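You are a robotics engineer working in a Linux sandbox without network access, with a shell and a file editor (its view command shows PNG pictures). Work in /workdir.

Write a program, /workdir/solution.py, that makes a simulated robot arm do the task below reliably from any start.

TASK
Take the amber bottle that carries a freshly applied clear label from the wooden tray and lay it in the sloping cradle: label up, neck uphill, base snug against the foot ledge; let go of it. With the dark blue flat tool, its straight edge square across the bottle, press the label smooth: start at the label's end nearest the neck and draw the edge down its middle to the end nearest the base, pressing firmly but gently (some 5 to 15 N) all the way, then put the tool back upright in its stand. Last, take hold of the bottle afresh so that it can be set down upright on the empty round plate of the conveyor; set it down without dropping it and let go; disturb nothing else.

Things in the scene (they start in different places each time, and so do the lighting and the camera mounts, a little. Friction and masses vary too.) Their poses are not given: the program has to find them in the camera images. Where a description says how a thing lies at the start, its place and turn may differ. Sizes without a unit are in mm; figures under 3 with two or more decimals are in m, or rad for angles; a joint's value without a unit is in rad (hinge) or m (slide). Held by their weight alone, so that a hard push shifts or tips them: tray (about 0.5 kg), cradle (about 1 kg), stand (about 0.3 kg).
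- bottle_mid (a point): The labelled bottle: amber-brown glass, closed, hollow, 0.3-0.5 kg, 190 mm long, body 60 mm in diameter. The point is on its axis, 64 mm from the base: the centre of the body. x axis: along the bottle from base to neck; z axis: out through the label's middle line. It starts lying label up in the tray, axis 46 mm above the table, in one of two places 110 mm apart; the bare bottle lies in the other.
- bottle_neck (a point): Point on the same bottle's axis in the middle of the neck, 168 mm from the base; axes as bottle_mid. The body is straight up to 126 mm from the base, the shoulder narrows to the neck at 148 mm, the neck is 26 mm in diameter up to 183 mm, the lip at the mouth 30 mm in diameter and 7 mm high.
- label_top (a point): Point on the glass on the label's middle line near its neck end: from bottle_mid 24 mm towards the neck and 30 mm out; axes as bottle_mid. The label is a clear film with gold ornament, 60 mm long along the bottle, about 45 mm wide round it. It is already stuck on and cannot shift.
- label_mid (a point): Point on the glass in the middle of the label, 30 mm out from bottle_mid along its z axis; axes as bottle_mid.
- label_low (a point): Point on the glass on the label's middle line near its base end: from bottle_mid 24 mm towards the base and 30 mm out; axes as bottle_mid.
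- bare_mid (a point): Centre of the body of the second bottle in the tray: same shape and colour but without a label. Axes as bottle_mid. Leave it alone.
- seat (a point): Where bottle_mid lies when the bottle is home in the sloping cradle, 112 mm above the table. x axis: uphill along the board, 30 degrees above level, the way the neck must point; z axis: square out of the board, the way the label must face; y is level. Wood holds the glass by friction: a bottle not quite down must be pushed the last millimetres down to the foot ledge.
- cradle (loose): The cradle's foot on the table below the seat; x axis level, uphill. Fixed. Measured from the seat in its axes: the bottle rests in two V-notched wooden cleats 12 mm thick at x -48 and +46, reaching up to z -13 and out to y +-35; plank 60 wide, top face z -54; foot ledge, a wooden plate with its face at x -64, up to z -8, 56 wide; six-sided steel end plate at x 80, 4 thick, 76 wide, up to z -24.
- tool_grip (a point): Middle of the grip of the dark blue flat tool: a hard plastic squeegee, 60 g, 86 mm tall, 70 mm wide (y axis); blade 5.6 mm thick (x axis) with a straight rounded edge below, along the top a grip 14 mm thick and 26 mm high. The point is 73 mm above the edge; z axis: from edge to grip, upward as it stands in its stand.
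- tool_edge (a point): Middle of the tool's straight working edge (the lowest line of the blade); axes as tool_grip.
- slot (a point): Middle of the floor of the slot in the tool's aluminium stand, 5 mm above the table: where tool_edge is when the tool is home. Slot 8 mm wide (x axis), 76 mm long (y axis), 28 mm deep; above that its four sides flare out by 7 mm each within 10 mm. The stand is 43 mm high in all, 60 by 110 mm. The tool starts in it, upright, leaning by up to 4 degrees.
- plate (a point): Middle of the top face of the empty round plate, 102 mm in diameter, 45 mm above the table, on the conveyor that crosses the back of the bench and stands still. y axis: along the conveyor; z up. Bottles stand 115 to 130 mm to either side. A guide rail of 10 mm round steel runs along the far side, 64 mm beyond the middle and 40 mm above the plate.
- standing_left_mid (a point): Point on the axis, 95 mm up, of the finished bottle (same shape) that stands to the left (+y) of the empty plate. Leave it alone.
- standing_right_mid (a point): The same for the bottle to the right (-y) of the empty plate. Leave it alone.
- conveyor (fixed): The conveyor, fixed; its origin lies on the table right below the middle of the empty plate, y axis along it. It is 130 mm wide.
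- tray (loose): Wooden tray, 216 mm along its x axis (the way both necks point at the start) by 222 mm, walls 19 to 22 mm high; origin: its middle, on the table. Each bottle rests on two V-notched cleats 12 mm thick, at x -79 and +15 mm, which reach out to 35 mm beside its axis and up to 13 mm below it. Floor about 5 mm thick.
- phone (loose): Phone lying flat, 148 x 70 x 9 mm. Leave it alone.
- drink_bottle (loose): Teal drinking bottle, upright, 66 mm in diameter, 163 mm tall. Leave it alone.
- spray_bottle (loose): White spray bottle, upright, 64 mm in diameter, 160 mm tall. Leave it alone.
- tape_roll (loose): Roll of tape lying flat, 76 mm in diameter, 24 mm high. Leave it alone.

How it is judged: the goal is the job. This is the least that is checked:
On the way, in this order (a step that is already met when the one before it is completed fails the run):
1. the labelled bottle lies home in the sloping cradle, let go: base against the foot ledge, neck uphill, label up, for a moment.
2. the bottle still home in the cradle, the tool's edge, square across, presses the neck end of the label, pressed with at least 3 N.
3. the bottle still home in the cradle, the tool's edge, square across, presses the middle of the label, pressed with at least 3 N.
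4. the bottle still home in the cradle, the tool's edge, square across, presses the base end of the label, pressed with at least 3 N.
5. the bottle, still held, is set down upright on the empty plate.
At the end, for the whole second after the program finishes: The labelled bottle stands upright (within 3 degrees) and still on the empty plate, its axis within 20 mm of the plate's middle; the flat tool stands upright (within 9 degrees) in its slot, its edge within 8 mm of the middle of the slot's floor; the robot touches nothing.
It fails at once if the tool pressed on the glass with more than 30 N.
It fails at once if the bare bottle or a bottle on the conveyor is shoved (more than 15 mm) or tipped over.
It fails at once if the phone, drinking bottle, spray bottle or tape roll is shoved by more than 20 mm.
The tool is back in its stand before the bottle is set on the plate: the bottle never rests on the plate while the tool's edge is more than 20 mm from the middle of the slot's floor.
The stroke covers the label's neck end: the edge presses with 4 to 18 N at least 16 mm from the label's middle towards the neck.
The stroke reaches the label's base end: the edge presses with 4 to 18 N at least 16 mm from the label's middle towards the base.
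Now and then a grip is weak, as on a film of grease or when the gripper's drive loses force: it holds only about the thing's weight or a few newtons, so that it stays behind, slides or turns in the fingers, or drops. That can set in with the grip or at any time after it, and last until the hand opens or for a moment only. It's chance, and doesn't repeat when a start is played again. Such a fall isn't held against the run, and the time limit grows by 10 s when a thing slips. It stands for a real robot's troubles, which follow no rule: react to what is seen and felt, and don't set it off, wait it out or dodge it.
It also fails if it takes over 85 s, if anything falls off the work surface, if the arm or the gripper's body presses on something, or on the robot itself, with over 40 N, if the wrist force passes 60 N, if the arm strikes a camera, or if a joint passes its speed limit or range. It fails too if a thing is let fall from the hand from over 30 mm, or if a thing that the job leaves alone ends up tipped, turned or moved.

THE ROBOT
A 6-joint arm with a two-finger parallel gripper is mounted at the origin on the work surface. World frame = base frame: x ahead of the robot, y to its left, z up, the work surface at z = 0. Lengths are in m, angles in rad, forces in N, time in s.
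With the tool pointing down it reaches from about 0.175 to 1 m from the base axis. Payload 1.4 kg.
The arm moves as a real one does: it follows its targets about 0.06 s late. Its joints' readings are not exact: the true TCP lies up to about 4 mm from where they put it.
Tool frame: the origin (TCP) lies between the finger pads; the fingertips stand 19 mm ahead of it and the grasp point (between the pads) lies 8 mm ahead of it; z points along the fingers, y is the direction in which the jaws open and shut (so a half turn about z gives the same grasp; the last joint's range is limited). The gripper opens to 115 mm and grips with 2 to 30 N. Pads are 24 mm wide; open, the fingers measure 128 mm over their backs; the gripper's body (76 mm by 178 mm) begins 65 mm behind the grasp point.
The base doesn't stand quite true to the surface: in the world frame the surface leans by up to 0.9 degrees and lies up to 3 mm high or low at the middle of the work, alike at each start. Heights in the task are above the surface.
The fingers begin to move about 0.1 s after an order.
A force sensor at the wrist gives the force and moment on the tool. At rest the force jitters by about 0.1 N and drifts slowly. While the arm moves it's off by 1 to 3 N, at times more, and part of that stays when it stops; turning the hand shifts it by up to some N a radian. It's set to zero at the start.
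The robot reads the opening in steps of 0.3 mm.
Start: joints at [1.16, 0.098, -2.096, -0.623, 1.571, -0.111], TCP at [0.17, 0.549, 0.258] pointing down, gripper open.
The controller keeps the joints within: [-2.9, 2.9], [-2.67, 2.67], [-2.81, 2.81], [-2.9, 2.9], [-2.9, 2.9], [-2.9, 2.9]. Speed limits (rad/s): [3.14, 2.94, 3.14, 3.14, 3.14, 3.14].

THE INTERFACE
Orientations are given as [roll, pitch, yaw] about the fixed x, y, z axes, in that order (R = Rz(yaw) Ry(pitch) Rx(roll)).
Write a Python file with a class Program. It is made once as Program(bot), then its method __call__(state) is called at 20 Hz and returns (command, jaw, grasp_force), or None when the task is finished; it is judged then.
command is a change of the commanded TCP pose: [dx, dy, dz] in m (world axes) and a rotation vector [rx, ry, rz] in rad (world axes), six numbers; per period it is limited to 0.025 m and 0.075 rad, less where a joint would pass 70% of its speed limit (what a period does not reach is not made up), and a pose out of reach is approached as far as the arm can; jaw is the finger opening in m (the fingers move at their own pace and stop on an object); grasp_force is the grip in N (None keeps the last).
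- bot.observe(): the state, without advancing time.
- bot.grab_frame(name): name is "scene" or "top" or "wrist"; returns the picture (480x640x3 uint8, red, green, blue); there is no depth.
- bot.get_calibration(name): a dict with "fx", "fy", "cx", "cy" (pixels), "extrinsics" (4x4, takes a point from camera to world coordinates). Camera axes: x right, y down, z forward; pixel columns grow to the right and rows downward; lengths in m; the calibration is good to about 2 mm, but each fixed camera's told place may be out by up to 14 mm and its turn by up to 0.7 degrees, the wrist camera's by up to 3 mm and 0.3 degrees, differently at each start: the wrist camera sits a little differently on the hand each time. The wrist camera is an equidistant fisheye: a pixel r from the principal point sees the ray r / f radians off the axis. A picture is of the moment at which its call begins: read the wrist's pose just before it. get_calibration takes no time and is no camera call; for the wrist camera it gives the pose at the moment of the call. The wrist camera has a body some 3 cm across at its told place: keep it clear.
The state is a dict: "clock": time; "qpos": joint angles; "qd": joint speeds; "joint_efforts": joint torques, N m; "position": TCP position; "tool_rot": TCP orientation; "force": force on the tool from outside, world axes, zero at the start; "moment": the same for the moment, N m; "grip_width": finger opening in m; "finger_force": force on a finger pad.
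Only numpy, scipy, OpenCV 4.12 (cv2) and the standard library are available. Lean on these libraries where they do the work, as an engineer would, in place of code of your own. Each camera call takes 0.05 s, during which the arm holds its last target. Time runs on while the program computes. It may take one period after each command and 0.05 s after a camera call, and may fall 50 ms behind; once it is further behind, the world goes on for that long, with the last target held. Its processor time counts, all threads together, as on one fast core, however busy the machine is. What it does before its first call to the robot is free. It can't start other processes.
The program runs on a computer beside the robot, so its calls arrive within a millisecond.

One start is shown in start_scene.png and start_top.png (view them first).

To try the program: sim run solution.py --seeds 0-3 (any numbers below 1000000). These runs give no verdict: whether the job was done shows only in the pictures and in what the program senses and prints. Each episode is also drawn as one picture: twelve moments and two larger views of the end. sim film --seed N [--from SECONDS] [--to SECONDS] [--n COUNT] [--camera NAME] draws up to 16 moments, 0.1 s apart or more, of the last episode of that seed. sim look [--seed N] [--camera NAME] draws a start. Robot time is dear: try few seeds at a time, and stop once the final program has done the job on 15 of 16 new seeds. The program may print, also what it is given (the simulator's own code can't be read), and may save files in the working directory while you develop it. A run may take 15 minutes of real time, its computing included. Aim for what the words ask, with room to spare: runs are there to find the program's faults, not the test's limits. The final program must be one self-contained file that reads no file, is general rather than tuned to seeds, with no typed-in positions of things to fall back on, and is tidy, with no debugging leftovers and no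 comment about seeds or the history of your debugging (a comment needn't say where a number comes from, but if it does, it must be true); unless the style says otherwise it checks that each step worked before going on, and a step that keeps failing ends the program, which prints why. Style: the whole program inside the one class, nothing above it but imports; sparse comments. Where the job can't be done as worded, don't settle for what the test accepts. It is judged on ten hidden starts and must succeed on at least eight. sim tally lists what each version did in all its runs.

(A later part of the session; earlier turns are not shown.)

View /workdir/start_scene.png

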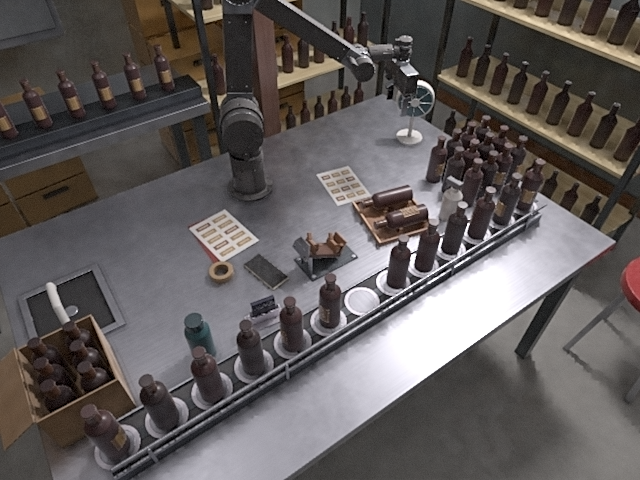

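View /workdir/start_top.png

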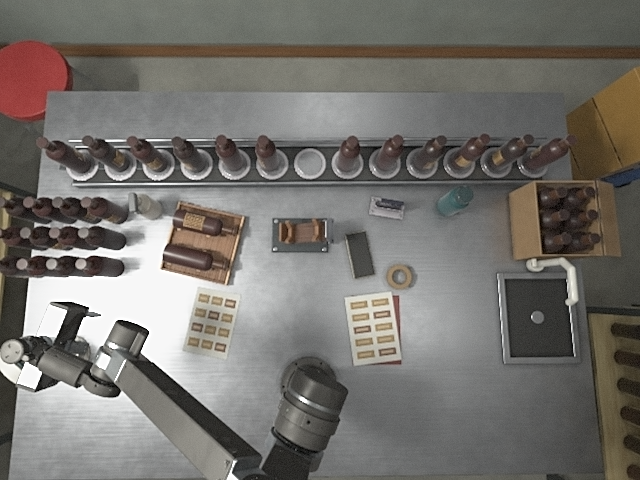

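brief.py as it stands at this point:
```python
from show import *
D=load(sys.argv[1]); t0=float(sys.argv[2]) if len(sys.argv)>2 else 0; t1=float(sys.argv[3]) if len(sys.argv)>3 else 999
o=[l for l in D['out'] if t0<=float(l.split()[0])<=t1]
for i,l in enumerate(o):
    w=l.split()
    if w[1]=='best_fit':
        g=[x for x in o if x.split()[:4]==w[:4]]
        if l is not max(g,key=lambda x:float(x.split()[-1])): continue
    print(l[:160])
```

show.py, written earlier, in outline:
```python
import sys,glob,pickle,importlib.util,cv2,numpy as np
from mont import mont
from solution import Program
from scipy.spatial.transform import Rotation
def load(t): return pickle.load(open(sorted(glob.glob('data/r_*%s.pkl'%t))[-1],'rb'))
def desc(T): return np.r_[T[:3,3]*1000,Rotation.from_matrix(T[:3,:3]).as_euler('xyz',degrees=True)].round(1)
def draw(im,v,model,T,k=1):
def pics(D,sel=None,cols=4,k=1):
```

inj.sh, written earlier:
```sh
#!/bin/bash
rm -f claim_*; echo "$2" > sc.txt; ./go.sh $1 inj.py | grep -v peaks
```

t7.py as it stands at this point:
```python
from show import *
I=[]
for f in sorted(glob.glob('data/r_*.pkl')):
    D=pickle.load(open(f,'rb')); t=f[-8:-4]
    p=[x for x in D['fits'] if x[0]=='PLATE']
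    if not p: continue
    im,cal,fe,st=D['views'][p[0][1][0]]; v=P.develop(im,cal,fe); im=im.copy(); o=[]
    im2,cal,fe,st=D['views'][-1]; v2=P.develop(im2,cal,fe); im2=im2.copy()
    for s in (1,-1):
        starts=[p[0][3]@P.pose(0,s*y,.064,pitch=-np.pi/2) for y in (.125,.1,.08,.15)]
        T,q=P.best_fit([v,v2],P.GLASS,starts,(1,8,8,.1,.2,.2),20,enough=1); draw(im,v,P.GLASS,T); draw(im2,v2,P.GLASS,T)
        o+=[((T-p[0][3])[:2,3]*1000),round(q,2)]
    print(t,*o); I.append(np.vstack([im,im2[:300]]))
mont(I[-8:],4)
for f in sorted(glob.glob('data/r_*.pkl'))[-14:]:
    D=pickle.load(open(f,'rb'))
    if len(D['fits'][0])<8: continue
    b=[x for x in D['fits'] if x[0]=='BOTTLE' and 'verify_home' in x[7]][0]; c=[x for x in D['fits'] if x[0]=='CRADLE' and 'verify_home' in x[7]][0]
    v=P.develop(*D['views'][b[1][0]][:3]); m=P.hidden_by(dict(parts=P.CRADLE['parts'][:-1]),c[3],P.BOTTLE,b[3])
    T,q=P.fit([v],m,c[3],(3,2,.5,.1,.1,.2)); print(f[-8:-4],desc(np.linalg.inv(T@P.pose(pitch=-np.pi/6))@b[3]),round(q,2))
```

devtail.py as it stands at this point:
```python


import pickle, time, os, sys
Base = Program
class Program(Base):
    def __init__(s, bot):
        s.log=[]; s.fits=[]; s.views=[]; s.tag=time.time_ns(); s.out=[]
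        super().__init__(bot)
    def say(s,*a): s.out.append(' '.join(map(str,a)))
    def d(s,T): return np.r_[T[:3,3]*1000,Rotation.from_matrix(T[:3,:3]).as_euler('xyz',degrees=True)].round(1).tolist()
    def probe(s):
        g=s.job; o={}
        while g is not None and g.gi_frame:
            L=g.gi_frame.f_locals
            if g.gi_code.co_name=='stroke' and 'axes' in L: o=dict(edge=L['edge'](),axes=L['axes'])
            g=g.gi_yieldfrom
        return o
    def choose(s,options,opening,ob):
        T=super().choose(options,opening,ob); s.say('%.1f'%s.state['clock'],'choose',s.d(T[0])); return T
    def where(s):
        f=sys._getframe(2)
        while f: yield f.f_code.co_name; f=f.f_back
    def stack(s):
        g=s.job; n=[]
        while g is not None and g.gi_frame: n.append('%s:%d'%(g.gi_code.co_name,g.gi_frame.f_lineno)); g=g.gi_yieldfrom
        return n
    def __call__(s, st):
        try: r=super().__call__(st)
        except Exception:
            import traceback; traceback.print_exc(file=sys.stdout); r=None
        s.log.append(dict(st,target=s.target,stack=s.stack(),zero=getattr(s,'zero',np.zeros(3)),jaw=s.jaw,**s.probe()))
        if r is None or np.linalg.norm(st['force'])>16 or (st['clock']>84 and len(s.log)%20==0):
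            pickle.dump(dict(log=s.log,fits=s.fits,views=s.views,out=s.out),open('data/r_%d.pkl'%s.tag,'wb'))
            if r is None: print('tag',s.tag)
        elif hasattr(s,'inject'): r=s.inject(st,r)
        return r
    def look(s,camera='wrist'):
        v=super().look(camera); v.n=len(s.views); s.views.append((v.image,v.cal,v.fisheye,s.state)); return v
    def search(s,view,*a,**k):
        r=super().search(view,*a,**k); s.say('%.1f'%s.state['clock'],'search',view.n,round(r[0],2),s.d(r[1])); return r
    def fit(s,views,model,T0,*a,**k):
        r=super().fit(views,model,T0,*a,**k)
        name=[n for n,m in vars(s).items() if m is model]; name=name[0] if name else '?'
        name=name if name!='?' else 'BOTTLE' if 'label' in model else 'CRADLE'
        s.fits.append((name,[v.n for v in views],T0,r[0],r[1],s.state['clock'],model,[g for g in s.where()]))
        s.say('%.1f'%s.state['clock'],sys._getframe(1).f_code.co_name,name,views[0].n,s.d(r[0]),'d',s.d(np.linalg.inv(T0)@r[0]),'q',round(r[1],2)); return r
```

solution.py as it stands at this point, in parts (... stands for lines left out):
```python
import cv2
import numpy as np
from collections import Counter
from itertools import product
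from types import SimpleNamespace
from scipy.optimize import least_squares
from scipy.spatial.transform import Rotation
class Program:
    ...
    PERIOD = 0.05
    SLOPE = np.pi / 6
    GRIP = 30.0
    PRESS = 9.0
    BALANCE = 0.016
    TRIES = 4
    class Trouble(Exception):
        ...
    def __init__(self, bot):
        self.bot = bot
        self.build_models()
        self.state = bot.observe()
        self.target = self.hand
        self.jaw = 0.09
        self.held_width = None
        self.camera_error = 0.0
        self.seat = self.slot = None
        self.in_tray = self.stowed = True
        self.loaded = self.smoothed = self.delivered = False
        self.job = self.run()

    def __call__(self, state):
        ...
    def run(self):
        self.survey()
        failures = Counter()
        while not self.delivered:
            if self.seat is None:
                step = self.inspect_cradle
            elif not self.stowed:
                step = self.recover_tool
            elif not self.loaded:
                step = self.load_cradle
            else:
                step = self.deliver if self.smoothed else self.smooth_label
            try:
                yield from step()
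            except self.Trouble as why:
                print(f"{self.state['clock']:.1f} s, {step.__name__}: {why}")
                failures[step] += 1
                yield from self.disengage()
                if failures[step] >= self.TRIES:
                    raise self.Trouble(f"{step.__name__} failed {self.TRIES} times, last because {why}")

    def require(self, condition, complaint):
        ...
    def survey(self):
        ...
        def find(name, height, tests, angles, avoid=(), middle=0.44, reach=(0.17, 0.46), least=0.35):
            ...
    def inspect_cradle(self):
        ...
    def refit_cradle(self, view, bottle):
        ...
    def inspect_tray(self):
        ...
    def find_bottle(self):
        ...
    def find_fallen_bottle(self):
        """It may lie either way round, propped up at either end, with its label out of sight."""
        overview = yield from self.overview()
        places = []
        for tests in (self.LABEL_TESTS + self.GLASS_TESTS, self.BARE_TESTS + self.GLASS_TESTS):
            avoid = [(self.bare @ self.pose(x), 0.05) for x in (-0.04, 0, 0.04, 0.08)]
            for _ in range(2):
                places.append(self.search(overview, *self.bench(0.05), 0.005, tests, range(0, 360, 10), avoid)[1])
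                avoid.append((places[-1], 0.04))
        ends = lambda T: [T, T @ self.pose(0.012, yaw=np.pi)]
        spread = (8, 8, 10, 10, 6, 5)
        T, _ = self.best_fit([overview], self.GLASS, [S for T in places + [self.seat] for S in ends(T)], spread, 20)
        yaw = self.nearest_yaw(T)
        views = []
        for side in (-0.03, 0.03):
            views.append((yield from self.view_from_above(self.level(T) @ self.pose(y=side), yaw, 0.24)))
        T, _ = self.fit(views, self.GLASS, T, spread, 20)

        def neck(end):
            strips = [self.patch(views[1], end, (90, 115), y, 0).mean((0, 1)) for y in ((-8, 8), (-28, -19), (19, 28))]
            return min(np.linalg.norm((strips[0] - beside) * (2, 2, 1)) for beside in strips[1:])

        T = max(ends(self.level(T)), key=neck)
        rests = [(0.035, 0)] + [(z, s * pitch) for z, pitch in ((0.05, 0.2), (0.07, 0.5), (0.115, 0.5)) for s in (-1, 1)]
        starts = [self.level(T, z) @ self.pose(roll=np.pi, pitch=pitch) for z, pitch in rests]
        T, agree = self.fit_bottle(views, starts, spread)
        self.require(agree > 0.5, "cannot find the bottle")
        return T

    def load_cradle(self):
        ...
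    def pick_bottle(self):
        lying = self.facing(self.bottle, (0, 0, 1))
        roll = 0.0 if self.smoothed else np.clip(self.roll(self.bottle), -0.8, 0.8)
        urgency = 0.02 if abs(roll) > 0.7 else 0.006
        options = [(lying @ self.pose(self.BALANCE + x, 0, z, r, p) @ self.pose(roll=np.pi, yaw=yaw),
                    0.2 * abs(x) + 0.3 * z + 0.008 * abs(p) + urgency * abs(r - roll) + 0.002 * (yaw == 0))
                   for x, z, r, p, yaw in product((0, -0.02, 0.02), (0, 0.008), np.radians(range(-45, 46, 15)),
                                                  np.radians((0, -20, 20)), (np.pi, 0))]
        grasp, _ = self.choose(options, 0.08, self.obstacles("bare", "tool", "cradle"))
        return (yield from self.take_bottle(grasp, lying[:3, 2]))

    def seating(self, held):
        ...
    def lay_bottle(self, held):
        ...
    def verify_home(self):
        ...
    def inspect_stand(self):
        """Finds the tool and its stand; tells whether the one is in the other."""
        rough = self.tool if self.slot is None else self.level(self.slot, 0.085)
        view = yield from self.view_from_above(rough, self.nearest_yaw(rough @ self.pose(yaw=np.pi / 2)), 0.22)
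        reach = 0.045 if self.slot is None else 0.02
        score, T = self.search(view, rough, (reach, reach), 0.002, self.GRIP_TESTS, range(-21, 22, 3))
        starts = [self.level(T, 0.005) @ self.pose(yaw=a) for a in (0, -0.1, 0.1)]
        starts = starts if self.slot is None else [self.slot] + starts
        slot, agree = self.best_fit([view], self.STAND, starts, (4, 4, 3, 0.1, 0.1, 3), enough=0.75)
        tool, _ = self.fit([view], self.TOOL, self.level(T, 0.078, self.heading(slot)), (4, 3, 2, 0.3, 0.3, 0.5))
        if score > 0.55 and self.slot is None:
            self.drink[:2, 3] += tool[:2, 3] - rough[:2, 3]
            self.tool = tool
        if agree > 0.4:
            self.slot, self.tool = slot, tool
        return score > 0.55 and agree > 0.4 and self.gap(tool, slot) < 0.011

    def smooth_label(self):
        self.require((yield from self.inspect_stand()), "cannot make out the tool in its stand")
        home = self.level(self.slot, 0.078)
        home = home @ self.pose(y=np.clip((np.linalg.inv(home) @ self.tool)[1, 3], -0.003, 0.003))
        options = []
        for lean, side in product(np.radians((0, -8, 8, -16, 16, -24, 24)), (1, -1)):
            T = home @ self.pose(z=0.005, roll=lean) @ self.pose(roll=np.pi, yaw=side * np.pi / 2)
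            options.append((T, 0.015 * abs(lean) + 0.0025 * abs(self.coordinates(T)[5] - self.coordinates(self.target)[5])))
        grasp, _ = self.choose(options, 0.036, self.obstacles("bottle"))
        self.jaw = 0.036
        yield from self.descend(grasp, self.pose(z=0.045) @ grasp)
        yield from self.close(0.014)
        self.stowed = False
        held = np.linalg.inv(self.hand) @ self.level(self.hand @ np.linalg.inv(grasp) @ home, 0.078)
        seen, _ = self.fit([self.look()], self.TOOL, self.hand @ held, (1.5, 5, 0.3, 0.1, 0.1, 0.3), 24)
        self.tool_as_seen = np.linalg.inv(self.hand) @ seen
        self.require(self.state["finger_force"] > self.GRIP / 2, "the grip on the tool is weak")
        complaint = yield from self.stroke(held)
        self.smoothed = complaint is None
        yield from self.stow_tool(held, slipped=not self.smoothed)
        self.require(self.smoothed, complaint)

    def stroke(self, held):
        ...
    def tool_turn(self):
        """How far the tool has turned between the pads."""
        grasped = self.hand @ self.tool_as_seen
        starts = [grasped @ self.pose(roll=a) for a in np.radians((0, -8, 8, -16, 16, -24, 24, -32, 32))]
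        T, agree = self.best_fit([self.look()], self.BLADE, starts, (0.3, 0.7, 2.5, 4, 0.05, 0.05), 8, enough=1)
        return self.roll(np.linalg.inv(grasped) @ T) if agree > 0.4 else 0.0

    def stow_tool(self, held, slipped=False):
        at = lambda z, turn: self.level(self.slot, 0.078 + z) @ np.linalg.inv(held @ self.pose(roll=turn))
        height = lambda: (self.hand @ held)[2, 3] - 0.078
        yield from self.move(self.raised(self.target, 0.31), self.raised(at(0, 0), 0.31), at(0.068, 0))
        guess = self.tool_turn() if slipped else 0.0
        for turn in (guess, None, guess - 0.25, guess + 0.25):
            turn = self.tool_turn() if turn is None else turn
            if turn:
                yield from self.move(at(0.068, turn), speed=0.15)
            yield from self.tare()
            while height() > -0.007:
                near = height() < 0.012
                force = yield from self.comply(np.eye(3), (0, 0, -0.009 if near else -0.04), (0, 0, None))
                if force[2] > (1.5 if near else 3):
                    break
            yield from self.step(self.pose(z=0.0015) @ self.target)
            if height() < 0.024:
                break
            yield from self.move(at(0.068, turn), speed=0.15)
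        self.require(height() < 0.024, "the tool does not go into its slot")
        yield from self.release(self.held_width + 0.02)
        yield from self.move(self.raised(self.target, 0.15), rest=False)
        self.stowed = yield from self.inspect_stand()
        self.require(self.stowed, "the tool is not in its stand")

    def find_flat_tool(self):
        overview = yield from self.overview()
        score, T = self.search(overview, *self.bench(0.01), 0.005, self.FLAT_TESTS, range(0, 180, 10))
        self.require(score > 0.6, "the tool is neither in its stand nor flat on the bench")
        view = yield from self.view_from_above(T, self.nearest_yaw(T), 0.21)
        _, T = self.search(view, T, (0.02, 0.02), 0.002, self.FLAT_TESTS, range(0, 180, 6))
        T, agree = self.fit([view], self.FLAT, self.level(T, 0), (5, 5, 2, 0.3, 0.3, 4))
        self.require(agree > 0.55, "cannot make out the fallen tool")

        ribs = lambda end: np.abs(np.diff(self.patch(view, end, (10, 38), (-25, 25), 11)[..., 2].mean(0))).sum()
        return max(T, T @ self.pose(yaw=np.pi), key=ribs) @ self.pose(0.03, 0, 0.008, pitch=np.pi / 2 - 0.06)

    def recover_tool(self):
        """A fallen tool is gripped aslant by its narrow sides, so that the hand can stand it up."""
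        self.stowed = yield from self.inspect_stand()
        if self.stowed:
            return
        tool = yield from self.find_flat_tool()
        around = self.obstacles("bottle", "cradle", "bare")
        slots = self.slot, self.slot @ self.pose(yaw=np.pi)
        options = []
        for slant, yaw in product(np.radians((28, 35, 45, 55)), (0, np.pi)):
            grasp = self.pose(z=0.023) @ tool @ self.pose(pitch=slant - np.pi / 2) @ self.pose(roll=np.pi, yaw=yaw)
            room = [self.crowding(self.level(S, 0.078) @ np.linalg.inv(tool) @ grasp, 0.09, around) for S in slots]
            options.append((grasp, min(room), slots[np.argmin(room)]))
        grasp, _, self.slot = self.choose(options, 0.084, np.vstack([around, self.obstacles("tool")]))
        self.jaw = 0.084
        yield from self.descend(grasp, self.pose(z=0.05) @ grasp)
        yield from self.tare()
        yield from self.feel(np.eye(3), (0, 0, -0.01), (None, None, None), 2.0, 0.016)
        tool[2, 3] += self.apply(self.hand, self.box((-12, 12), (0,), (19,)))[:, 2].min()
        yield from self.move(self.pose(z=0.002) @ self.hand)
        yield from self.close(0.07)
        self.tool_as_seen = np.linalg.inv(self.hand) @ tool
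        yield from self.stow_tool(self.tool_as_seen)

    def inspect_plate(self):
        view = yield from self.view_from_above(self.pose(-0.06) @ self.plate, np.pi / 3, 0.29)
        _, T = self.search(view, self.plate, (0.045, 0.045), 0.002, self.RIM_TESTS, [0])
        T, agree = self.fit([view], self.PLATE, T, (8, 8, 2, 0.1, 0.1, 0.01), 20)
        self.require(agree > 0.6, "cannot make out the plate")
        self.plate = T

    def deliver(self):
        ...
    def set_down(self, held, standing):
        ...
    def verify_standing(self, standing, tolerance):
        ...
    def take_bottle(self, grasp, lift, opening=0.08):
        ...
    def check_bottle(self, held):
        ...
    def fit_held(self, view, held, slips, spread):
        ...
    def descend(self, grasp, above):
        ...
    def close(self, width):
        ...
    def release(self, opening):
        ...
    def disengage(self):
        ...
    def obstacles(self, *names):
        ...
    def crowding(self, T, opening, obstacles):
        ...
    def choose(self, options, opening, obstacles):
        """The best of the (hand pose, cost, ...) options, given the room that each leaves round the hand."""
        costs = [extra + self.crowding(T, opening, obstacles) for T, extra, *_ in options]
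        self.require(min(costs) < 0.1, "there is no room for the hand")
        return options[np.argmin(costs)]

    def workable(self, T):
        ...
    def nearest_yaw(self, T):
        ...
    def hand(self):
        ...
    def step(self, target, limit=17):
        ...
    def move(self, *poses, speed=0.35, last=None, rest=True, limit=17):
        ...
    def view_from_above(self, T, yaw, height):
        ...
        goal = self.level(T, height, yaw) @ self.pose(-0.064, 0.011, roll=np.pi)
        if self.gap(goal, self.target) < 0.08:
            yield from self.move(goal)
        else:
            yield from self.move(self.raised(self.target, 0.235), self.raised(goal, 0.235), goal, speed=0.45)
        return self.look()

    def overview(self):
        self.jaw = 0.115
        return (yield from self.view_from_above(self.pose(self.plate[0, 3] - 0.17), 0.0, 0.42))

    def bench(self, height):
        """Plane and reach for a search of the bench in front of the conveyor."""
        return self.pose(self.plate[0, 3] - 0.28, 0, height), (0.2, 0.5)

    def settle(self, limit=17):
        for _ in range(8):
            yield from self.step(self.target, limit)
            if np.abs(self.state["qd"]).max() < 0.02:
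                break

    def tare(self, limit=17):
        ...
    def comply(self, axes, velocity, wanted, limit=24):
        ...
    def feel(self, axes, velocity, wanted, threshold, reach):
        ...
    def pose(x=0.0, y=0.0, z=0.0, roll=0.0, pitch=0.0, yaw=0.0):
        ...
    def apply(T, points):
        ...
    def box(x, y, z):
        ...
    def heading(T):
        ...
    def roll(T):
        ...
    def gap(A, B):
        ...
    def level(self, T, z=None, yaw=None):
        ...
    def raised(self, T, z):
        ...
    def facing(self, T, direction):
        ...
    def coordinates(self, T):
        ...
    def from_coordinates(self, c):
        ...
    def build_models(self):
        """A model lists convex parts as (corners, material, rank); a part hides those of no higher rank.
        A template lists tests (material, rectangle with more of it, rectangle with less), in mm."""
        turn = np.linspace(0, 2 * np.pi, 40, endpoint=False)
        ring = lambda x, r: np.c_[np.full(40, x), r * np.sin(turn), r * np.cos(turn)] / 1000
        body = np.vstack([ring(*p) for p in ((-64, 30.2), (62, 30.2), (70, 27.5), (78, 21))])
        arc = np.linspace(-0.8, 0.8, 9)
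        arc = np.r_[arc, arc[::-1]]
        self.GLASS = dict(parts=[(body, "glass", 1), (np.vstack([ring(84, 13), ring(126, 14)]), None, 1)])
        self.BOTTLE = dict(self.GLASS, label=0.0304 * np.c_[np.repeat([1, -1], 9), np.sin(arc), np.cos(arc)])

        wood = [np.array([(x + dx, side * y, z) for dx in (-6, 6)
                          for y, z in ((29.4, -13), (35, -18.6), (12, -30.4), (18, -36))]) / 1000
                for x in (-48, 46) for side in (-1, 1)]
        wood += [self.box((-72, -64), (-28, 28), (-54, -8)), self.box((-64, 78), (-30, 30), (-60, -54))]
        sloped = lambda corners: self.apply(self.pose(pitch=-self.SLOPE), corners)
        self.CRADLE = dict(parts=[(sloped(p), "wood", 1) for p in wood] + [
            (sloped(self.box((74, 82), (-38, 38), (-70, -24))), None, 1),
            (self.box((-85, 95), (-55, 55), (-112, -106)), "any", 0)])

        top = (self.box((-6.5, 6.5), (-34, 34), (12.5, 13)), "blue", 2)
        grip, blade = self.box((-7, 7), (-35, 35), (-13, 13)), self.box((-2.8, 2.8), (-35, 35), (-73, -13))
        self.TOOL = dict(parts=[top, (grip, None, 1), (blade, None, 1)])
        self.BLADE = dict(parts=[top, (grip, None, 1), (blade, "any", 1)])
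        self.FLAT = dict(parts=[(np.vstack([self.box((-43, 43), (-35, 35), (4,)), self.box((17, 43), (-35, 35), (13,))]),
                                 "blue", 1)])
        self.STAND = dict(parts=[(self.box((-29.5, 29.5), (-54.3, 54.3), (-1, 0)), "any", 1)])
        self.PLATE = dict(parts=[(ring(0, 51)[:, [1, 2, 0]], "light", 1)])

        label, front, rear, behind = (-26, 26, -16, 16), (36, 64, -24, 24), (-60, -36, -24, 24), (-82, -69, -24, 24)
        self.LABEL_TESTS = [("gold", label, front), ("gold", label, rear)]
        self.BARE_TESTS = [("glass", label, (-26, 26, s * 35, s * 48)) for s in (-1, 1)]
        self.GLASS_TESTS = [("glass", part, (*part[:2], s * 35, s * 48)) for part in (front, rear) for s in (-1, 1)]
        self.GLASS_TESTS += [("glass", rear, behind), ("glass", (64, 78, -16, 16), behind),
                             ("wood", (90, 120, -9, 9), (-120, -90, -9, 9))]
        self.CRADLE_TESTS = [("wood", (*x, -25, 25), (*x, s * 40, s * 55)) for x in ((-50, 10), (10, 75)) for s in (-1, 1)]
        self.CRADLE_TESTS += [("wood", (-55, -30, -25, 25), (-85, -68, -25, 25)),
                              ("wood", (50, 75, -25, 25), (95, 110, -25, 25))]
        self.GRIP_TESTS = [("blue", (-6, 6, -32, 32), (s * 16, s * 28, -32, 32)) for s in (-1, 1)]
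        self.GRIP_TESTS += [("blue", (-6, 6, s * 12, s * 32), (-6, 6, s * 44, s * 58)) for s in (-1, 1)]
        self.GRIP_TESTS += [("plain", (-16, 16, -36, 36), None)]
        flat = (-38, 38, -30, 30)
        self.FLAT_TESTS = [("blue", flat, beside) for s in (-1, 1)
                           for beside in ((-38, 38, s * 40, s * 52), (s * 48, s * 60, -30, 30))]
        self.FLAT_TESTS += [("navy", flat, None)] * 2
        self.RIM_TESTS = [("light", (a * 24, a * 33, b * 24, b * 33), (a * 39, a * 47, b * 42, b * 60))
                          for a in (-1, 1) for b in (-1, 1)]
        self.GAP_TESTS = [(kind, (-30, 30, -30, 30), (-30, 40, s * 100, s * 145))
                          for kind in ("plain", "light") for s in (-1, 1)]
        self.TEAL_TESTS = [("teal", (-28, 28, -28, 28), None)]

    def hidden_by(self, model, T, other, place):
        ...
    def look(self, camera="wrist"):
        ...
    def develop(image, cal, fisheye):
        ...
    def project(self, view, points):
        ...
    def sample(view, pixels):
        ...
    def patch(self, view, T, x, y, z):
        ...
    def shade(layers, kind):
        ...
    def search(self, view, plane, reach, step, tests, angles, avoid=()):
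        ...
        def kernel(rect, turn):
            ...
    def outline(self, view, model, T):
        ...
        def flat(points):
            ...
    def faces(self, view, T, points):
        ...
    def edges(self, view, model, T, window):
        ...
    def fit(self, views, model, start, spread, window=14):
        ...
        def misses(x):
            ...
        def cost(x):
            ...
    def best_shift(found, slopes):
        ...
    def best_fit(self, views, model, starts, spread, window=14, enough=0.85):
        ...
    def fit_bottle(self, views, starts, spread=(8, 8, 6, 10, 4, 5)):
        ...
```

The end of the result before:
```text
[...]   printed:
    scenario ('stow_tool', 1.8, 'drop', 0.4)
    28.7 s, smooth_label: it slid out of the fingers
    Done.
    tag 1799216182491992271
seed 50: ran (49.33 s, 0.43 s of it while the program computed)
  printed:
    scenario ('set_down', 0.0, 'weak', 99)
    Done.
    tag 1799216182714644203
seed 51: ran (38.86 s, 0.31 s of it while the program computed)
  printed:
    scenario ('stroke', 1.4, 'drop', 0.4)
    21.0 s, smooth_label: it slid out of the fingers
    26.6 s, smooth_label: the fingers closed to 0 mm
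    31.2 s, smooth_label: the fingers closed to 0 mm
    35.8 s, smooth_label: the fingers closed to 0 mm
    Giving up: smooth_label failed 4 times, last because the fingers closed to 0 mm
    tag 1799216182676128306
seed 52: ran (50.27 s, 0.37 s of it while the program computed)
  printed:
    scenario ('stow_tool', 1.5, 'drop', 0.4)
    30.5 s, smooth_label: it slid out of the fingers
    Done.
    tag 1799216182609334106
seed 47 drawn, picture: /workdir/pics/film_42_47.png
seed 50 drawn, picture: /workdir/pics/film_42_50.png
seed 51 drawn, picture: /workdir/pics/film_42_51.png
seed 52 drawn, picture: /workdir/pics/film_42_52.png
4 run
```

```bash
cd /workdir && python3 brief.py 8306 20 28; python3 brief.py 2271 28 38;python3 brief.py 4106 28 38; python3 show.py 4203 t 43.5 48 3 | cut -c1-170; python3 - <<'E'
from show import *
I=[]
for t,ns in (('8306',(9,10)),('2271',(10,)),('4106',(10,))):
    D=load(t)
    for n in ns:
        im,cal,fe,st=D['views'][n]; I.append(im)
mont(I,2)
E
```

View /workdir/m.png

```text
24.1 search 9 0.71 [494.0, -291.7, 85.0, 0.0, 0.0, -5.6]
24.1 best_fit STAND 9 [493.3, -287.7, 3.2, 0.0, 0.0, -5.6] d [-1.1, -0.1, -0.5, 0.0, 0.0, -0.1] q 0.95
24.1 inspect_stand TOOL 9 [488.2, -290.5, 78.2, -0.0, -0.0, -5.6] d [-5.9, 0.6, 0.2, -0.0, -0.0, 0.0] q 0.46
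24.6 search 10 0.68 [491.3, -287.5, 85.0, 0.0, 0.0, -5.6]
24.6 best_fit STAND 10 [493.2, -287.7, 2.8, 0.0, 0.0, -5.7] d [-0.1, -0.0, -0.3, 0.0, 0.0, -0.0] q 0.92
24.6 inspect_stand TOOL 10 [488.7, -286.3, 78.2, -0.0, -0.0, -5.7] d [-2.7, 0.9, 0.2, -0.0, -0.0, 0.0] q 0.77
24.6 choose [493.3, -286.8, 83.0, -180.0, 0.0, 84.3]
31.3 search 10 0.66 [556.1, -370.3, 85.0, 0.0, 0.0, -3.3]
31.3 best_fit STAND 10 [558.4, -370.7, 3.3, 0.0, -0.0, -3.7] d [0.3, -2.3, -0.6, -0.0, 0.0, -0.4] q 0.89
31.3 inspect_stand TOOL 10 [555.1, -371.9, 77.9, 0.0, -0.0, -3.7] d [-0.9, -1.7, -0.1, 0.0, -0.0, 0.0] q 0.97
33.1 search 11 0.97 [682.0, 35.0, 45.0, 0.0, 0.0, 0.0]
33.1 inspect_plate PLATE 11 [690.4, 35.9, 45.2, 0.0, -0.0, -0.0] d [8.4, 0.9, 0.2, 0.0, -0.0, -0.0] q 1.0
34.3 deliver BOTTLE 12 [512.5, -33.2, 110.3, 2.4, -29.5, -82.1] d [-1.3, 0.0, 0.5, -0.7, 0.0, -0.2] q 0.9
36.2 best_fit BOTTLE 13 [513.2, -33.5, 107.6, 3.6, -29.5, -82.2] d [-1.0, 0.6, -2.5, 3.6, -0.0, -0.1] q 0.77
35.1 search 10 0.66 [510.8, -305.9, 85.0, 0.0, 0.0, -2.6]
35.1 best_fit STAND 10 [511.5, -311.5, 2.4, -0.0, 0.0, 6.7] d [0.1, -3.6, -0.9, -0.0, -0.0, 0.3] q 0.82
35.1 inspect_stand TOOL 10 [506.0, -305.4, 78.2, -0.0, -0.0, 6.7] d [-4.7, 1.1, 0.2, -0.0, -0.0, -0.0] q 0.54
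36.6 search 11 0.96 [691.0, -2.0, 45.0, 0.0, 0.0, 0.0]
36.6 inspect_plate PLATE 11 [685.3, 0.7, 45.1, 0.0, -0.0, -0.0] d [-5.7, 2.7, 0.1, 0.0, -0.0, -0.0] q 1.0
37.8 deliver BOTTLE 12 [430.4, -85.8, 108.3, 3.4, -30.7, -86.4] d [-3.3, 0.1, 0.9, 0.7, 0.0, 0.1] q 0.91
43.53 [691.4  50.5 213. ] [  0.3  -0.2 -18.3] F [ 0.3  0.4 -2.1] M [   0.4 -101.2   -3.5] w 59.3 ff 30.0 run:63 deliver:389 move:590
43.68 [691.   50.4 186.4] [  0.7  -0.1 -13.9] F [ 0.   0.6 -2.9] M [   0.9 -105.9   -5.4] w 59.3 ff 30.0 run:63 deliver:389 move:590
43.83 [690.8  50.4 166. ] [ 0.8 -0.1 -7.4] F [ 0.2  0.1 -3.8] M [  -0.6 -108.3   -5.6] w 59.3 ff 30.0 run:63 deliver:389 move:590
43.98 [691.5  50.4 155.6] [ 0.1 -0.2 -3.8] F [ 0.2  0.4 -3.4] M [   0.1 -105.3   -4.4] w 59.3 ff 30.0 run:63 deliver:389 move:590
44.13 [691.8  50.4 151.7] [-0.1 -0.1 -0.8] F [ 0.4  0.6 -3.2] M [  -0.3 -104.9   -4.2] w 59.3 ff 30.0 run:63 deliver:389 move:590
44.33 [691.8  50.4 151.5] [-0.2 -0.1 -1.1] F [ 0.4  0.6 -3. ] M [  -0.2 -103.6   -5.6] w 59.3 ff 30.0 deliver:390 set_down:405 move:590
44.48 [692.1  50.4 151.2] [-0.4 -0.2 -3.4] F [ 0.5  0.5 -2.5] M [   0.3 -100.7   -5.5] w 60.0 ff 2.0 deliver:390 set_down:405 move:590
44.63 [692.1  50.4 147.7] [-0.4 -0.1 -4.9] F [ 0.5  0.7 -2.8] M [  -0.1 -102.    -4.5] w 60.0 ff 2.0 deliver:390 set_down:405 move:590
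44.78 [691.7  50.4 141.5] [ 0.  -0.2 -4. ] F [ 0.5  0.6 -2.9] M [  -0.2 -102.3   -4.4] w 60.0 ff 2.0 deliver:390 set_down:405 move:590
44.93 [691.5  50.4 136.1] [ 0.1 -0.1 -2.2] F [ 0.4  0.5 -3.3] M [  -0.4 -103.7   -4.2] w 60.0 ff 2.0 deliver:390 set_down:405 move:590
45.08 [691.6  50.4 133.4] [ 0.1 -0.2 -0.5] F [ 0.5  0.6 -3.2] M [   0.7 -104.3   -5.2] w 60.0 ff 2.0 deliver:390 set_down:405 move:590
45.23 [691.7  50.4 133.1] [ 0.  -0.1 -0.3] F [ 0.3  0.5 -2.9] M [  -0.5 -102.1   -4.1] w 60.0 ff 2.0 deliver:390 set_down:406 tare:628
45.38 [691.7  50.4 133.2] [ 0.  -0.2 -0.8] F [ 0. -0. -0.] M [   0.2 -101.1   -4.4] w 60.0 ff 2.0 set_down:407 feel:643 comply:636
45.53 [692.   50.5 132.9] [-0.3 -0.2 -2. ] F [0.  0.  0.1] M [   0.9 -101.8   -4.2] w 60.0 ff 2.0 set_down:407 feel:643 comply:636
45.68 [691.9  50.4 131.3] [-0.2 -0.2 -1.9] F [-0.3  0.   0. ] M [  -0.2 -102.    -3.5] w 60.0 ff 2.0 set_down:407 feel:643 comply:636
45.83 [691.7  50.4 129.4] [-0.  -0.2 -1.5] F [-0.3 -0.2  0.2] M [   0.5 -101.3   -4. ] w 60.0 ff 2.0 set_down:407 feel:643 comply:636
45.98 [691.7  50.5 127.8] [-0.  -0.2 -1.4] F [-0.1 -0.   0.7] M [  0.8 -92.   -3.7] w 60.0 ff 2.0 set_down:407 feel:643 comply:636
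46.13 [691.9  50.3 127.7] [-0.2 -0.2 -0.5] F [ 0.2 -0.9  5.3] M [ -1.3 -30.3   9.4] w 60.0 ff 2.0 deliver:390 set_down:409 comply:636
46.28 [691.9  50.3 127.7] [-0.1 -0.3 -0.5] F [ 0.2 -0.9  5.2] M [ -1.5 -31.3   8.9] w 60.0 ff 2.0 deliver:390 set_down:409 comply:636
46.43 [691.8  50.3 127.7] [-0.1 -0.5 -0.4] F [ 0.2 -0.9  5.1] M [ -0.5 -31.    9.3] w 60.0 ff 2.0 deliver:390 set_down:409 comply:636
46.58 [691.9  50.4 127.7] [-0.1 -0.5 -0.5] F [ 0.2 -0.2  5.8] M [ 14.5 -20.3  -2.5] w 59.3 ff 30.0 deliver:390 set_down:411 release:487
46.73 [691.8  50.3 127.7] [ 0.4 -0.5 -0.1] F [-0.3  0.   3.8] M [  0.5 -47.2  -3.1] w 68.4 ff 0.0 deliver:400 verify_standing:415 move:590
46.88 [692.4  50.2 128.5] [ 2.9 -0.3  1.3] F [-0.4  0.1  3.8] M [  0.1 -47.2  -3.5] w 69.1 ff 0.0 deliver:400 verify_standing:415 move:590
47.03 [696.4  50.  132.1] [ 3.5 -0.2  7.1] F [-0.3 -0.2  3.8] M [  0.3 -47.8  -2.8] w 69.1 ff 0.0 deliver:400 verify_standing:415 move:590
47.18 [701.1  49.9 143.7] [ 3.6 -0.  16. ] F [0.4 0.1 3.5] M [ -0.7 -48.4  -4. ] w 69.1 ff 0.0 deliver:400 verify_standing:415 move:590
47.33 [705.7  49.8 166.3] [ 2.1  0.2 23.6] F [-0.2 -0.2  3.4] M [ -1.8 -49.7  -4.1] w 69.1 ff 0.0 deliver:400 verify_standing:415 move:590
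47.48 [708.5  49.8 199. ] [ 0.4  0.3 23. ] F [-0.2 -0.7  3.7] M [ -1.8 -48.1  -3.5] w 69.1 ff 0.0 deliver:400 verify_standing:415 move:590
47.63 [709.9  49.8 230.9] [-0.5  0.4 12.9] F [-0.2 -0.1  4.4] M [ -1.1 -44.8  -3.2] w 69.1 ff 0.0 deliver:400 verify_standing:415 move:590
47.78 [710.4  49.9 249.5] [-0.7  0.4  4.9] F [-0.5 -0.2  4.5] M [ -1.  -44.2  -3. ] w 69.1 ff 0.0 deliver:400 verify_standing:415 move:590
47.93 [710.   49.9 255.5] [-0.3  0.4  0.2] F [-0.2 -0.1  3.6] M [ -0.4 -46.5  -3.1] w 69.1 ff 0.0 verify_standing:415 move:593 settle:621
```

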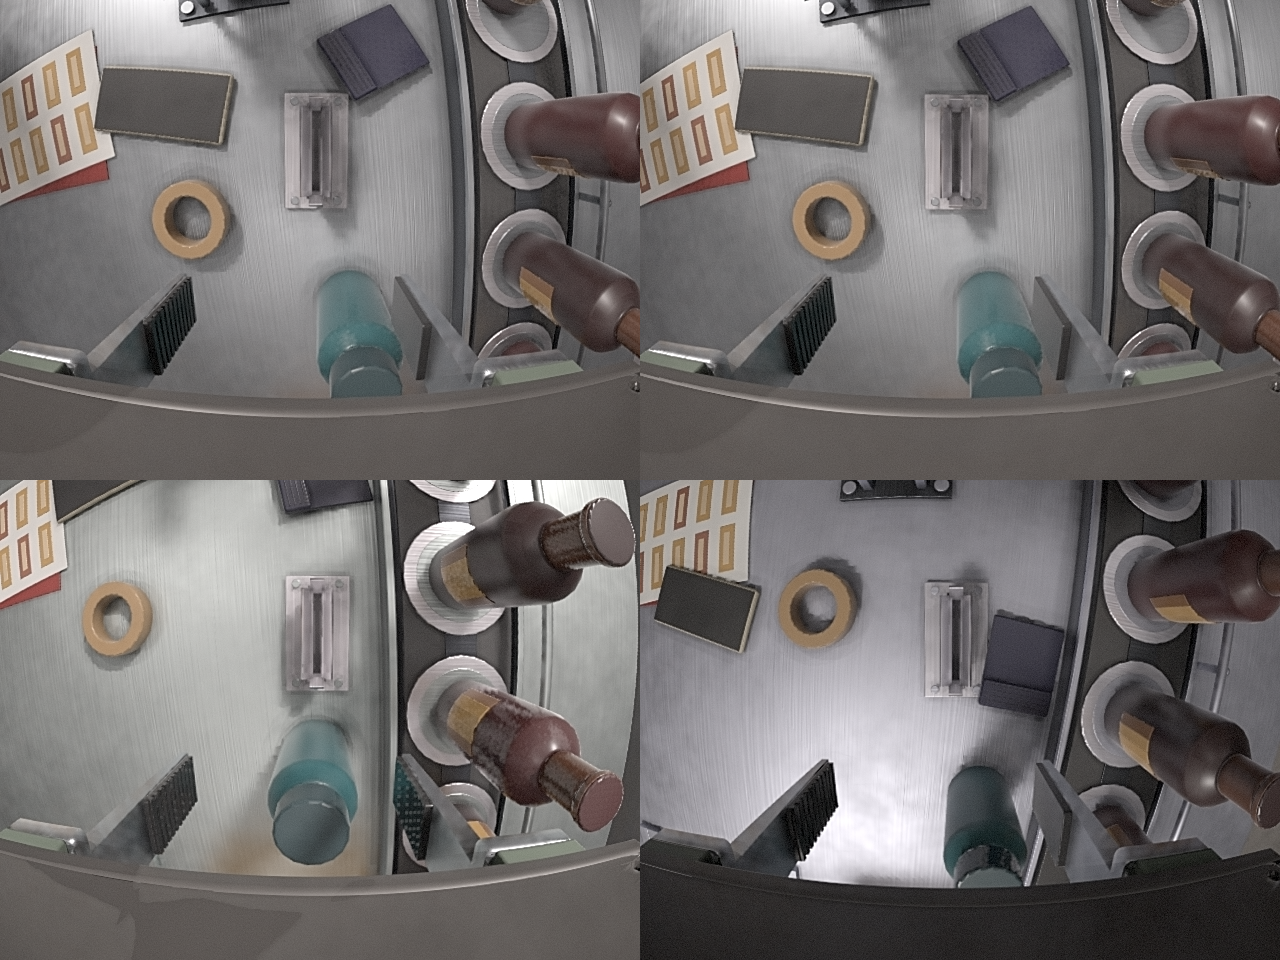

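```bash
cd /workdir && python3 - <<'E'
from show import *
for f in sorted(glob.glob('data/r_*.pkl'))[4:]:
    D=pickle.load(open(f,'rb')); o=[]
    for x in D['fits']:
        if len(x)>7 and x[0]=='TOOL' and x[7][0]=='inspect_stand':
            im,cal,fe,st=D['views'][x[1][0]]; v=P.develop(im,cal,fe)
            top=P.patch(v,x[3],(-5,5),(-30,30),13); around=P.patch(v,x[3],(-30,30),(-50,50),-35)
            navy=P.shade(top,'navy').mean(); 
            o.append('n%.2f d%.2f y%.2f|'%(navy,np.percentile(around[...,2],60)-np.percentile(top[...,2],80),np.median(around[...,1])-top[...,1].mean()))
    print(f[-8:-4],*o)
E
```

```text
9169
3089
5737
4336
8422
8613 n0.46 d0.54 y0.10| n0.47 d0.56 y0.10|
5629 n0.52 d0.35 y0.13| n0.56 d0.40 y0.14|
5506 n0.68 d0.59 y0.13| n0.58 d0.62 y0.11|
5070 n0.26 d0.35 y0.06| n0.34 d0.36 y0.09|
0331 n0.28 d0.30 y0.07| n0.27 d0.40 y0.06|
3635 n0.57 d0.54 y0.12| n0.54 d0.52 y0.12|
1872 n0.59 d0.36 y0.15| n0.54 d0.35 y0.14|
0535 n0.62 d0.57 y0.13| n0.60 d0.66 y0.12|
6599 n0.36 d0.50 y0.06| n0.40 d0.65 y0.07|
2113 n0.58 d0.55 y0.12| n0.54 d0.51 y0.12|
3437
2780
6093 n0.41 d0.70 y0.11| n0.40 d0.72 y0.11| n0.43 d0.70 y0.11| n0.41 d0.73 y0.11|
4260 n0.67 d0.49 y0.13| n0.61 d0.50 y0.12| n0.72 d0.53 y0.15| n0.73 d0.52 y0.15|
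9318 n0.35 d0.63 y0.10|
6079 n0.32 d0.53 y0.12|
8066 n0.54 d0.54 y0.13|
7021 n0.63 d0.45 y0.12|
8324 n0.32 d0.52 y0.12| n0.34 d0.44 y0.11| n0.34 d0.45 y0.11| n0.33 d0.52 y0.13| n0.32 d0.50 y0.12| n0.32 d0.51 y0.12|
0136
4896 n0.41 d0.40 y0.10| n0.39 d0.43 y0.09|
5179 n0.42 d0.40 y0.12| n0.44 d0.31 y0.12|
5213 n0.32 d0.52 y0.12| n0.00 d0.18 y0.00| n0.00 d0.17 y0.00| n0.01 d0.18 y0.00| n0.00 d0.18 y-0.00|
2271 n0.62 d0.45 y0.12| n0.17 d0.13 y0.01|
4106 n0.44 d0.62 y0.12| n0.04 d0.02 y0.01|
8306 n0.45 d0.34 y0.11| n0.06 d0.04 y0.01| n0.06 d0.09 y0.01| n0.05 d0.06 y0.01| n0.05 d0.30 y0.01|
4203 n0.67 d0.70 y0.17| n0.68 d0.75 y0.17|
```

```bash
cd /workdir && python3 - <<'E'
s=open('solution.py').read()
def rep(a,b):
    global s
    assert s.count(a)==1,(a,s.count(a)); s=s.replace(a,b)
rep("""        if score > 0.55 and self.slot is None:
            self.drink[:2, 3] += tool[:2, 3] - rough[:2, 3]
            self.tool = tool
        if agree > 0.4:
            self.slot, self.tool = slot, tool
        return score > 0.55 and agree > 0.4 and self.gap(tool, slot) < 0.011
""","""        # An empty slot is dark too, but not blue.
        blue = self.shade(self.patch(view, tool, (-5, 5), (-30, 30), 13), "navy").mean()
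        if score > 0.55 and self.slot is None:
            self.drink[:2, 3] += tool[:2, 3] - rough[:2, 3]
            self.tool, self.tool_blue = tool, blue
        if agree > 0.4:
            self.slot, self.tool = slot, tool
        return score > 0.55 and blue > 0.55 * self.tool_blue and agree > 0.4 and self.gap(tool, slot) < 0.011
""")
rep("        self.camera_error = 0.0\n","        self.camera_error = self.tool_blue = 0.0\n")
open('solution.py','w').write(s)
E
./inj.sh 47,51,53 "[('stroke',1.4,'drop',0.4),('stroke',1.4,'drop',0.4),('stroke',1.4,'drop',0.4)]"
```

```text
seed 47: ran (47.88 s, 0.63 s of it while the program computed)
  printed:
    scenario ('stroke', 1.4, 'drop', 0.4)
    20.4 s, smooth_label: it slid out of the fingers
    27.8 s, recover_tool: there is no room for the hand
    33.8 s, recover_tool: there is no room for the hand
    39.8 s, recover_tool: there is no room for the hand
    45.9 s, recover_tool: there is no room for the hand
    Giving up: recover_tool failed 4 times, last because there is no room for the hand
    tag 1799216272131455354
seed 51: ran (47.35 s, 0.6 s of it while the program computed)
  printed:
    scenario ('stroke', 1.4, 'drop', 0.4)
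    21.0 s, smooth_label: it slid out of the fingers
    27.4 s, recover_tool: there is no room for the hand
    33.4 s, recover_tool: there is no room for the hand
    39.4 s, recover_tool: there is no room for the hand
    45.3 s, recover_tool: there is no room for the hand
    Giving up: recover_tool failed 4 times, last because there is no room for the hand
    tag 1799216271974137510
seed 53: ran (42.53 s, 0.38 s of it while the program computed)
  printed:
    scenario ('stroke', 1.4, 'drop', 0.4)
    20.6 s, smooth_label: it slid out of the fingers
    26.0 s, recover_tool: the tool is neither in its stand nor flat on the bench
    30.9 s, recover_tool: the tool is neither in its stand nor flat on the bench
    35.8 s, recover_tool: the tool is neither in its stand nor flat on the bench
    40.7 s, recover_tool: the tool is neither in its stand nor flat on the bench
    Giving up: recover_tool failed 4 times, last because the tool is neither in its stand nor flat on the bench
    tag 1799216272153992558
seed 47 drawn, picture: /workdir/pics/film_45_47.png
seed 51 drawn, picture: /workdir/pics/film_45_51.png
seed 53 drawn, picture: /workdir/pics/film_45_53.png
3 run
```

```bash
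cd /workdir && python3 brief.py 5354 20 28; python3 brief.py 7510 20 28; python3 - <<'E'
from show import *
I=[]
for t in ('5354','7510','2558'): I.append(load(t)['views'][10][0])
mont(I,3)
E
cat > tr.py <<'E'
from show import *
for tag in sys.argv[1:]:
    D=load(tag); F=D['fits']; g=lambda n,k=0:[f for f in F if f[0]==n][k][3]
    c=g('CRADLE'); P.seat=c@P.pose(pitch=-P.SLOPE); P.bottle=P.seat; P.slot=g('STAND'); P.tool=P.slot
    S=[eval(l[l.index('['):]) for l in D['out'] if ' search ' in l]; mk=lambda b:P.pose(*np.array(b[:3])/1e3,yaw=np.radians(b[5]))
    P.plate=mk(S[2]); P.drink=mk(S[4]); P.bare=mk(S[7])
    T=g('FLAT'); v=P.develop(*D['views'][[f for f in F if f[0]=='FLAT'][0][1][0]][:3])
    ribs = lambda end: np.abs(np.diff(P.patch(v, end, (10, 38), (-25, 25), 11)[..., 2].mean(0))).sum()
    tool=max(T, T @ P.pose(yaw=np.pi), key=ribs) @ P.pose(0.03, 0, 0.008, pitch=np.pi / 2 - 0.06); print(tag,desc(tool),desc(P.slot))
    around = P.obstacles("bottle", "cradle", "bare")
    for slant in (28,35,45,55):
      for yaw in (0,np.pi):
        grasp = P.pose(z=0.023) @ tool @ P.pose(pitch=np.radians(slant) - np.pi / 2) @ P.pose(roll=np.pi, yaw=yaw)
        print(slant,round(yaw),'pick %.3f %.3f'%(P.crowding(grasp,.084,around),P.crowding(grasp,.084,P.obstacles('tool'))),['%.3f'%P.crowding(P.level(S, 0.078) @ np.linalg.inv(tool) @ grasp, 0.09, around) for S in (P.slot,P.slot@P.pose(yaw=np.pi))])
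E
python3 tr.py 5354 7510
```

View /workdir/m.png

```text
23.5 search 9 0.64 [555.9, -370.3, 85.0, 0.0, 0.0, -3.3]
23.5 best_fit STAND 9 [558.2, -368.7, 2.8, 0.0, -0.0, -3.3] d [0.1, -0.3, -1.1, -0.0, -0.0, -0.0] q 0.9
23.5 inspect_stand TOOL 9 [554.3, -370.8, 78.0, 0.0, -0.0, -3.3] d [-1.5, -0.6, -0.0, 0.0, -0.0, -0.0] q 0.69
25.5 search 10 0.86 [550.0, -235.0, 10.0, 0.0, 0.0, 100.0]
27.8 search 11 0.87 [546.1, -235.7, 10.0, 0.0, 0.0, 100.0]
27.8 find_flat_tool FLAT 11 [546.1, -235.7, -0.4, -0.0, -0.0, 98.9] d [0.0, -0.1, -0.4, -0.0, -0.0, -1.1] q 0.74
24.1 search 9 0.72 [494.3, -287.7, 85.0, 0.0, 0.0, -5.6]
24.1 best_fit STAND 9 [493.2, -287.6, 3.2, 0.0, 0.0, -5.6] d [-1.2, -0.1, -0.5, 0.0, 0.0, 0.0] q 0.95
24.1 inspect_stand TOOL 9 [488.3, -287.3, 78.2, 0.0, -0.0, -5.5] d [-6.1, -0.2, 0.2, 0.0, -0.0, 0.0] q 0.23
26.1 search 10 0.85 [580.0, -65.0, 10.0, 0.0, 0.0, 0.0]
27.4 search 11 0.86 [578.0, -65.0, 10.0, 0.0, 0.0, 0.0]
27.4 find_flat_tool FLAT 11 [576.6, -65.0, -0.8, 0.0, -0.0, 0.3] d [-1.4, 0.0, -0.8, 0.0, -0.0, 0.3] q 1.0
5354 [ 550.8 -265.3    7.6    0.    86.6  -81.1] [ 558.  -368.4    3.9    0.    -0.    -3.3]
28 0 pick 0.020 0.038 ['inf', 'inf']
28 3 pick 0.020 0.024 ['inf', '0.142']
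35 0 pick 0.030 0.063 ['inf', 'inf']
35 3 pick 0.022 0.034 ['inf', '0.132']
45 0 pick 0.047 0.071 ['inf', 'inf']
45 3 pick 0.026 0.038 ['inf', '0.128']
55 0 pick 0.058 0.071 ['inf', '0.063']
55 3 pick 0.029 0.038 ['inf', '0.113']
7510 [ 546.6  -65.1    7.2   -0.    86.6 -179.7] [ 494.3 -287.7    3.8    0.     0.    -5.6]
28 0 pick inf inf ['inf', 'inf']
28 3 pick inf inf ['inf', '0.082']
35 0 pick inf inf ['inf', 'inf']
35 3 pick inf inf ['inf', '0.077']
45 0 pick inf inf ['inf', 'inf']
45 3 pick inf inf ['inf', '0.047']
55 0 pick inf inf ['inf', 'inf']
55 3 pick inf inf ['inf', '0.043']
```

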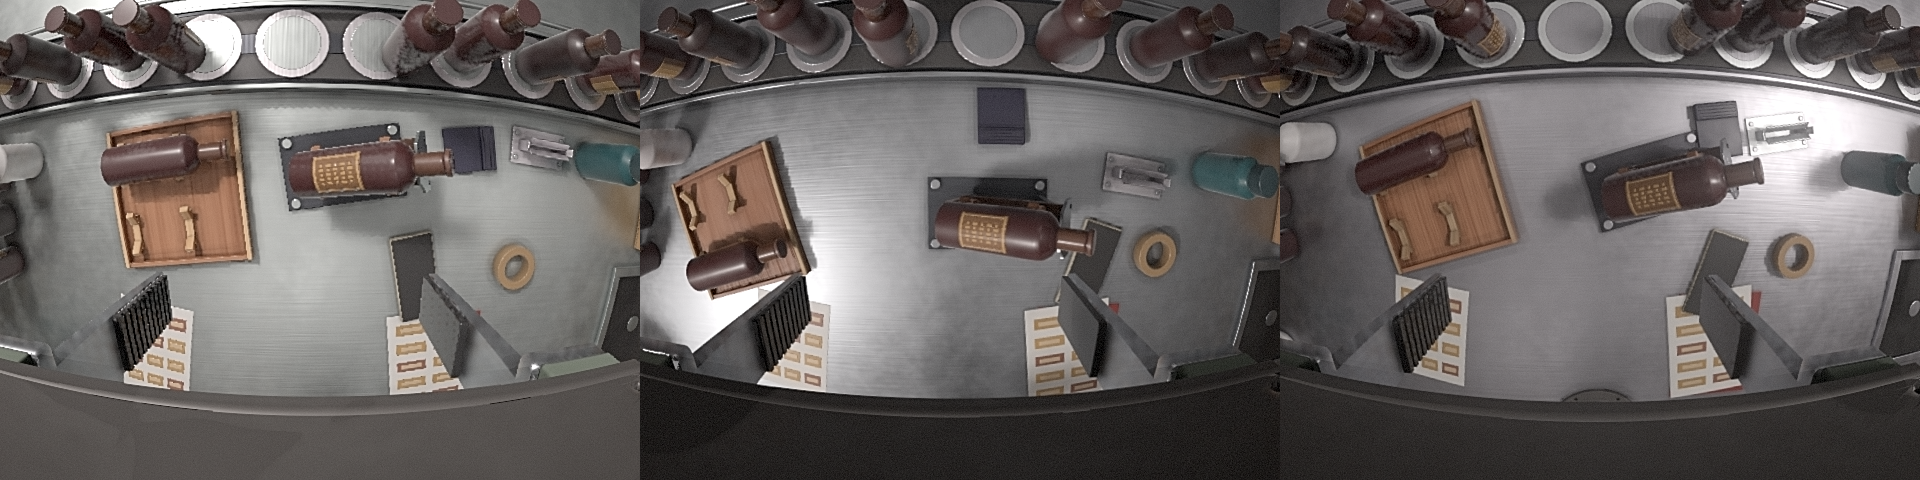

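```bash
cd /workdir && cp solution.py v5_flat.py && python3 - <<'E'
s=open('solution.py').read()
def rep(a,b):
    global s
    assert s.count(a)==1,(a,s.count(a)); s=s.replace(a,b)
def between(a,b,new):
    global s
    i=s.index(a); j=s.index(b,i); s=s[:i]+new+s[j:]
between("        self.stowed = yield from self.inspect_stand()\n        self.require(self.stowed, \"the tool is not in its stand\")\n\n    def find_flat","    def inspect_plate",'''        yield from self.verify_stowed()

    def verify_stowed(self):
        self.stowed = yield from self.inspect_stand()
        self.require(self.stowed, "the tool is not in its stand")

''')
rep("step = self.recover_tool","step = self.verify_stowed")
between("        self.FLAT = dict","        self.STAND = dict","")
between("        flat = (-38","        self.RIM_TESTS =","")
rep("(hand pose, cost, ...)","(hand pose, cost)")
rep("for T, extra, *_ in options","for T, extra in options")
rep("return options[np.argmin(costs)]","return options[np.argmin(costs)][0]")
rep('grasp, _ = self.choose(options, 0.08,','grasp = self.choose(options, 0.08,')
rep('grasp, _ = self.choose(options, 0.036,','grasp = self.choose(options, 0.036,')
rep("slipped=False):","slipped):")
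rep("self.release(self.held_width + 0.02)","self.release(0.036)")
between("    def overview(self):","    def settle(","")
rep("        overview = yield from self.overview()\n        places = []\n","""        self.jaw = 0.115
        overview = yield from self.view_from_above(self.pose(self.plate[0, 3] - 0.17), 0.0, 0.42)
        bench = self.pose(self.plate[0, 3] - 0.28, 0, 0.05)
        places = []
""")
rep("*self.bench(0.05), 0.005,","bench, (0.2, 0.5), 0.005,")
open('solution.py','w').write(s)
s=open('devtail.py').read()
s=s.replace("'choose',s.d(T[0]))","'choose',s.d(T))"); open('devtail.py','w').write(s)
E
./inj.sh 54-57 "[('set_down',0.0,'drop',0.4),('deliver',4.3,'drop',0.4),('deliver',2.6,'drop',0.06),('load_cradle',2.0,'drop',0.06)]"
```

```text
seed 54: ran (75.12 s, 4.62 s of it while the program computed)
  printed:
    scenario ('deliver', 2.6, 'drop', 0.06)
    42.2 s, deliver: it slid out of the fingers
    51.0 s, load_cradle: cannot find the bottle
    58.2 s, load_cradle: cannot find the bottle
    65.6 s, load_cradle: cannot find the bottle
    72.9 s, load_cradle: cannot find the bottle
    Giving up: load_cradle failed 4 times, last because cannot find the bottle
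    tag 1799216371514761497
seed 55: ran (88.35 s, 4.25 s of it while the program computed)
  printed:
    scenario ('deliver', 4.3, 'drop', 0.4)
    18.6 s, smooth_label: it slid out of the fingers
    49.2 s, over the plate: the hand ran into something
    52.0 s, deliver: the hand ran into something
    59.0 s, load_cradle: cannot find the bottle
    66.7 s, load_cradle: cannot find the bottle
    74.4 s, load_cradle: cannot find the bottle
    85.1 s, load_cradle: cannot see the bottle in the fingers
    Giving up: load_cradle failed 4 times, last because cannot see the bottle in the fingers
    tag 1799216371387293527
seed 56: ran (55.28 s, 0.47 s of it while the program computed)
  printed:
    scenario ('set_down', 0.0, 'drop', 0.4)
    44.7 s, over the plate: the hand ran into something
    Done.
    tag 1799216371376521561
seed 57: ran (83.63 s, 2.48 s of it while the program computed)
  printed:
    scenario ('load_cradle', 2.0, 'drop', 0.06)
    8.5 s, load_cradle: it slid out of the fingers
    19.8 s, load_cradle: cannot see the bottle in the fingers
    36.5 s, load_cradle: the hand ran into something
    Done.
    tag 1799216371591750202
seed 54 drawn, picture: /workdir/pics/film_49_54.png
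seed 55 drawn, picture: /workdir/pics/film_49_55.png
seed 56 drawn, picture: /workdir/pics/film_49_56.png
seed 57 drawn, picture: /workdir/pics/film_49_57.png
4 run
```

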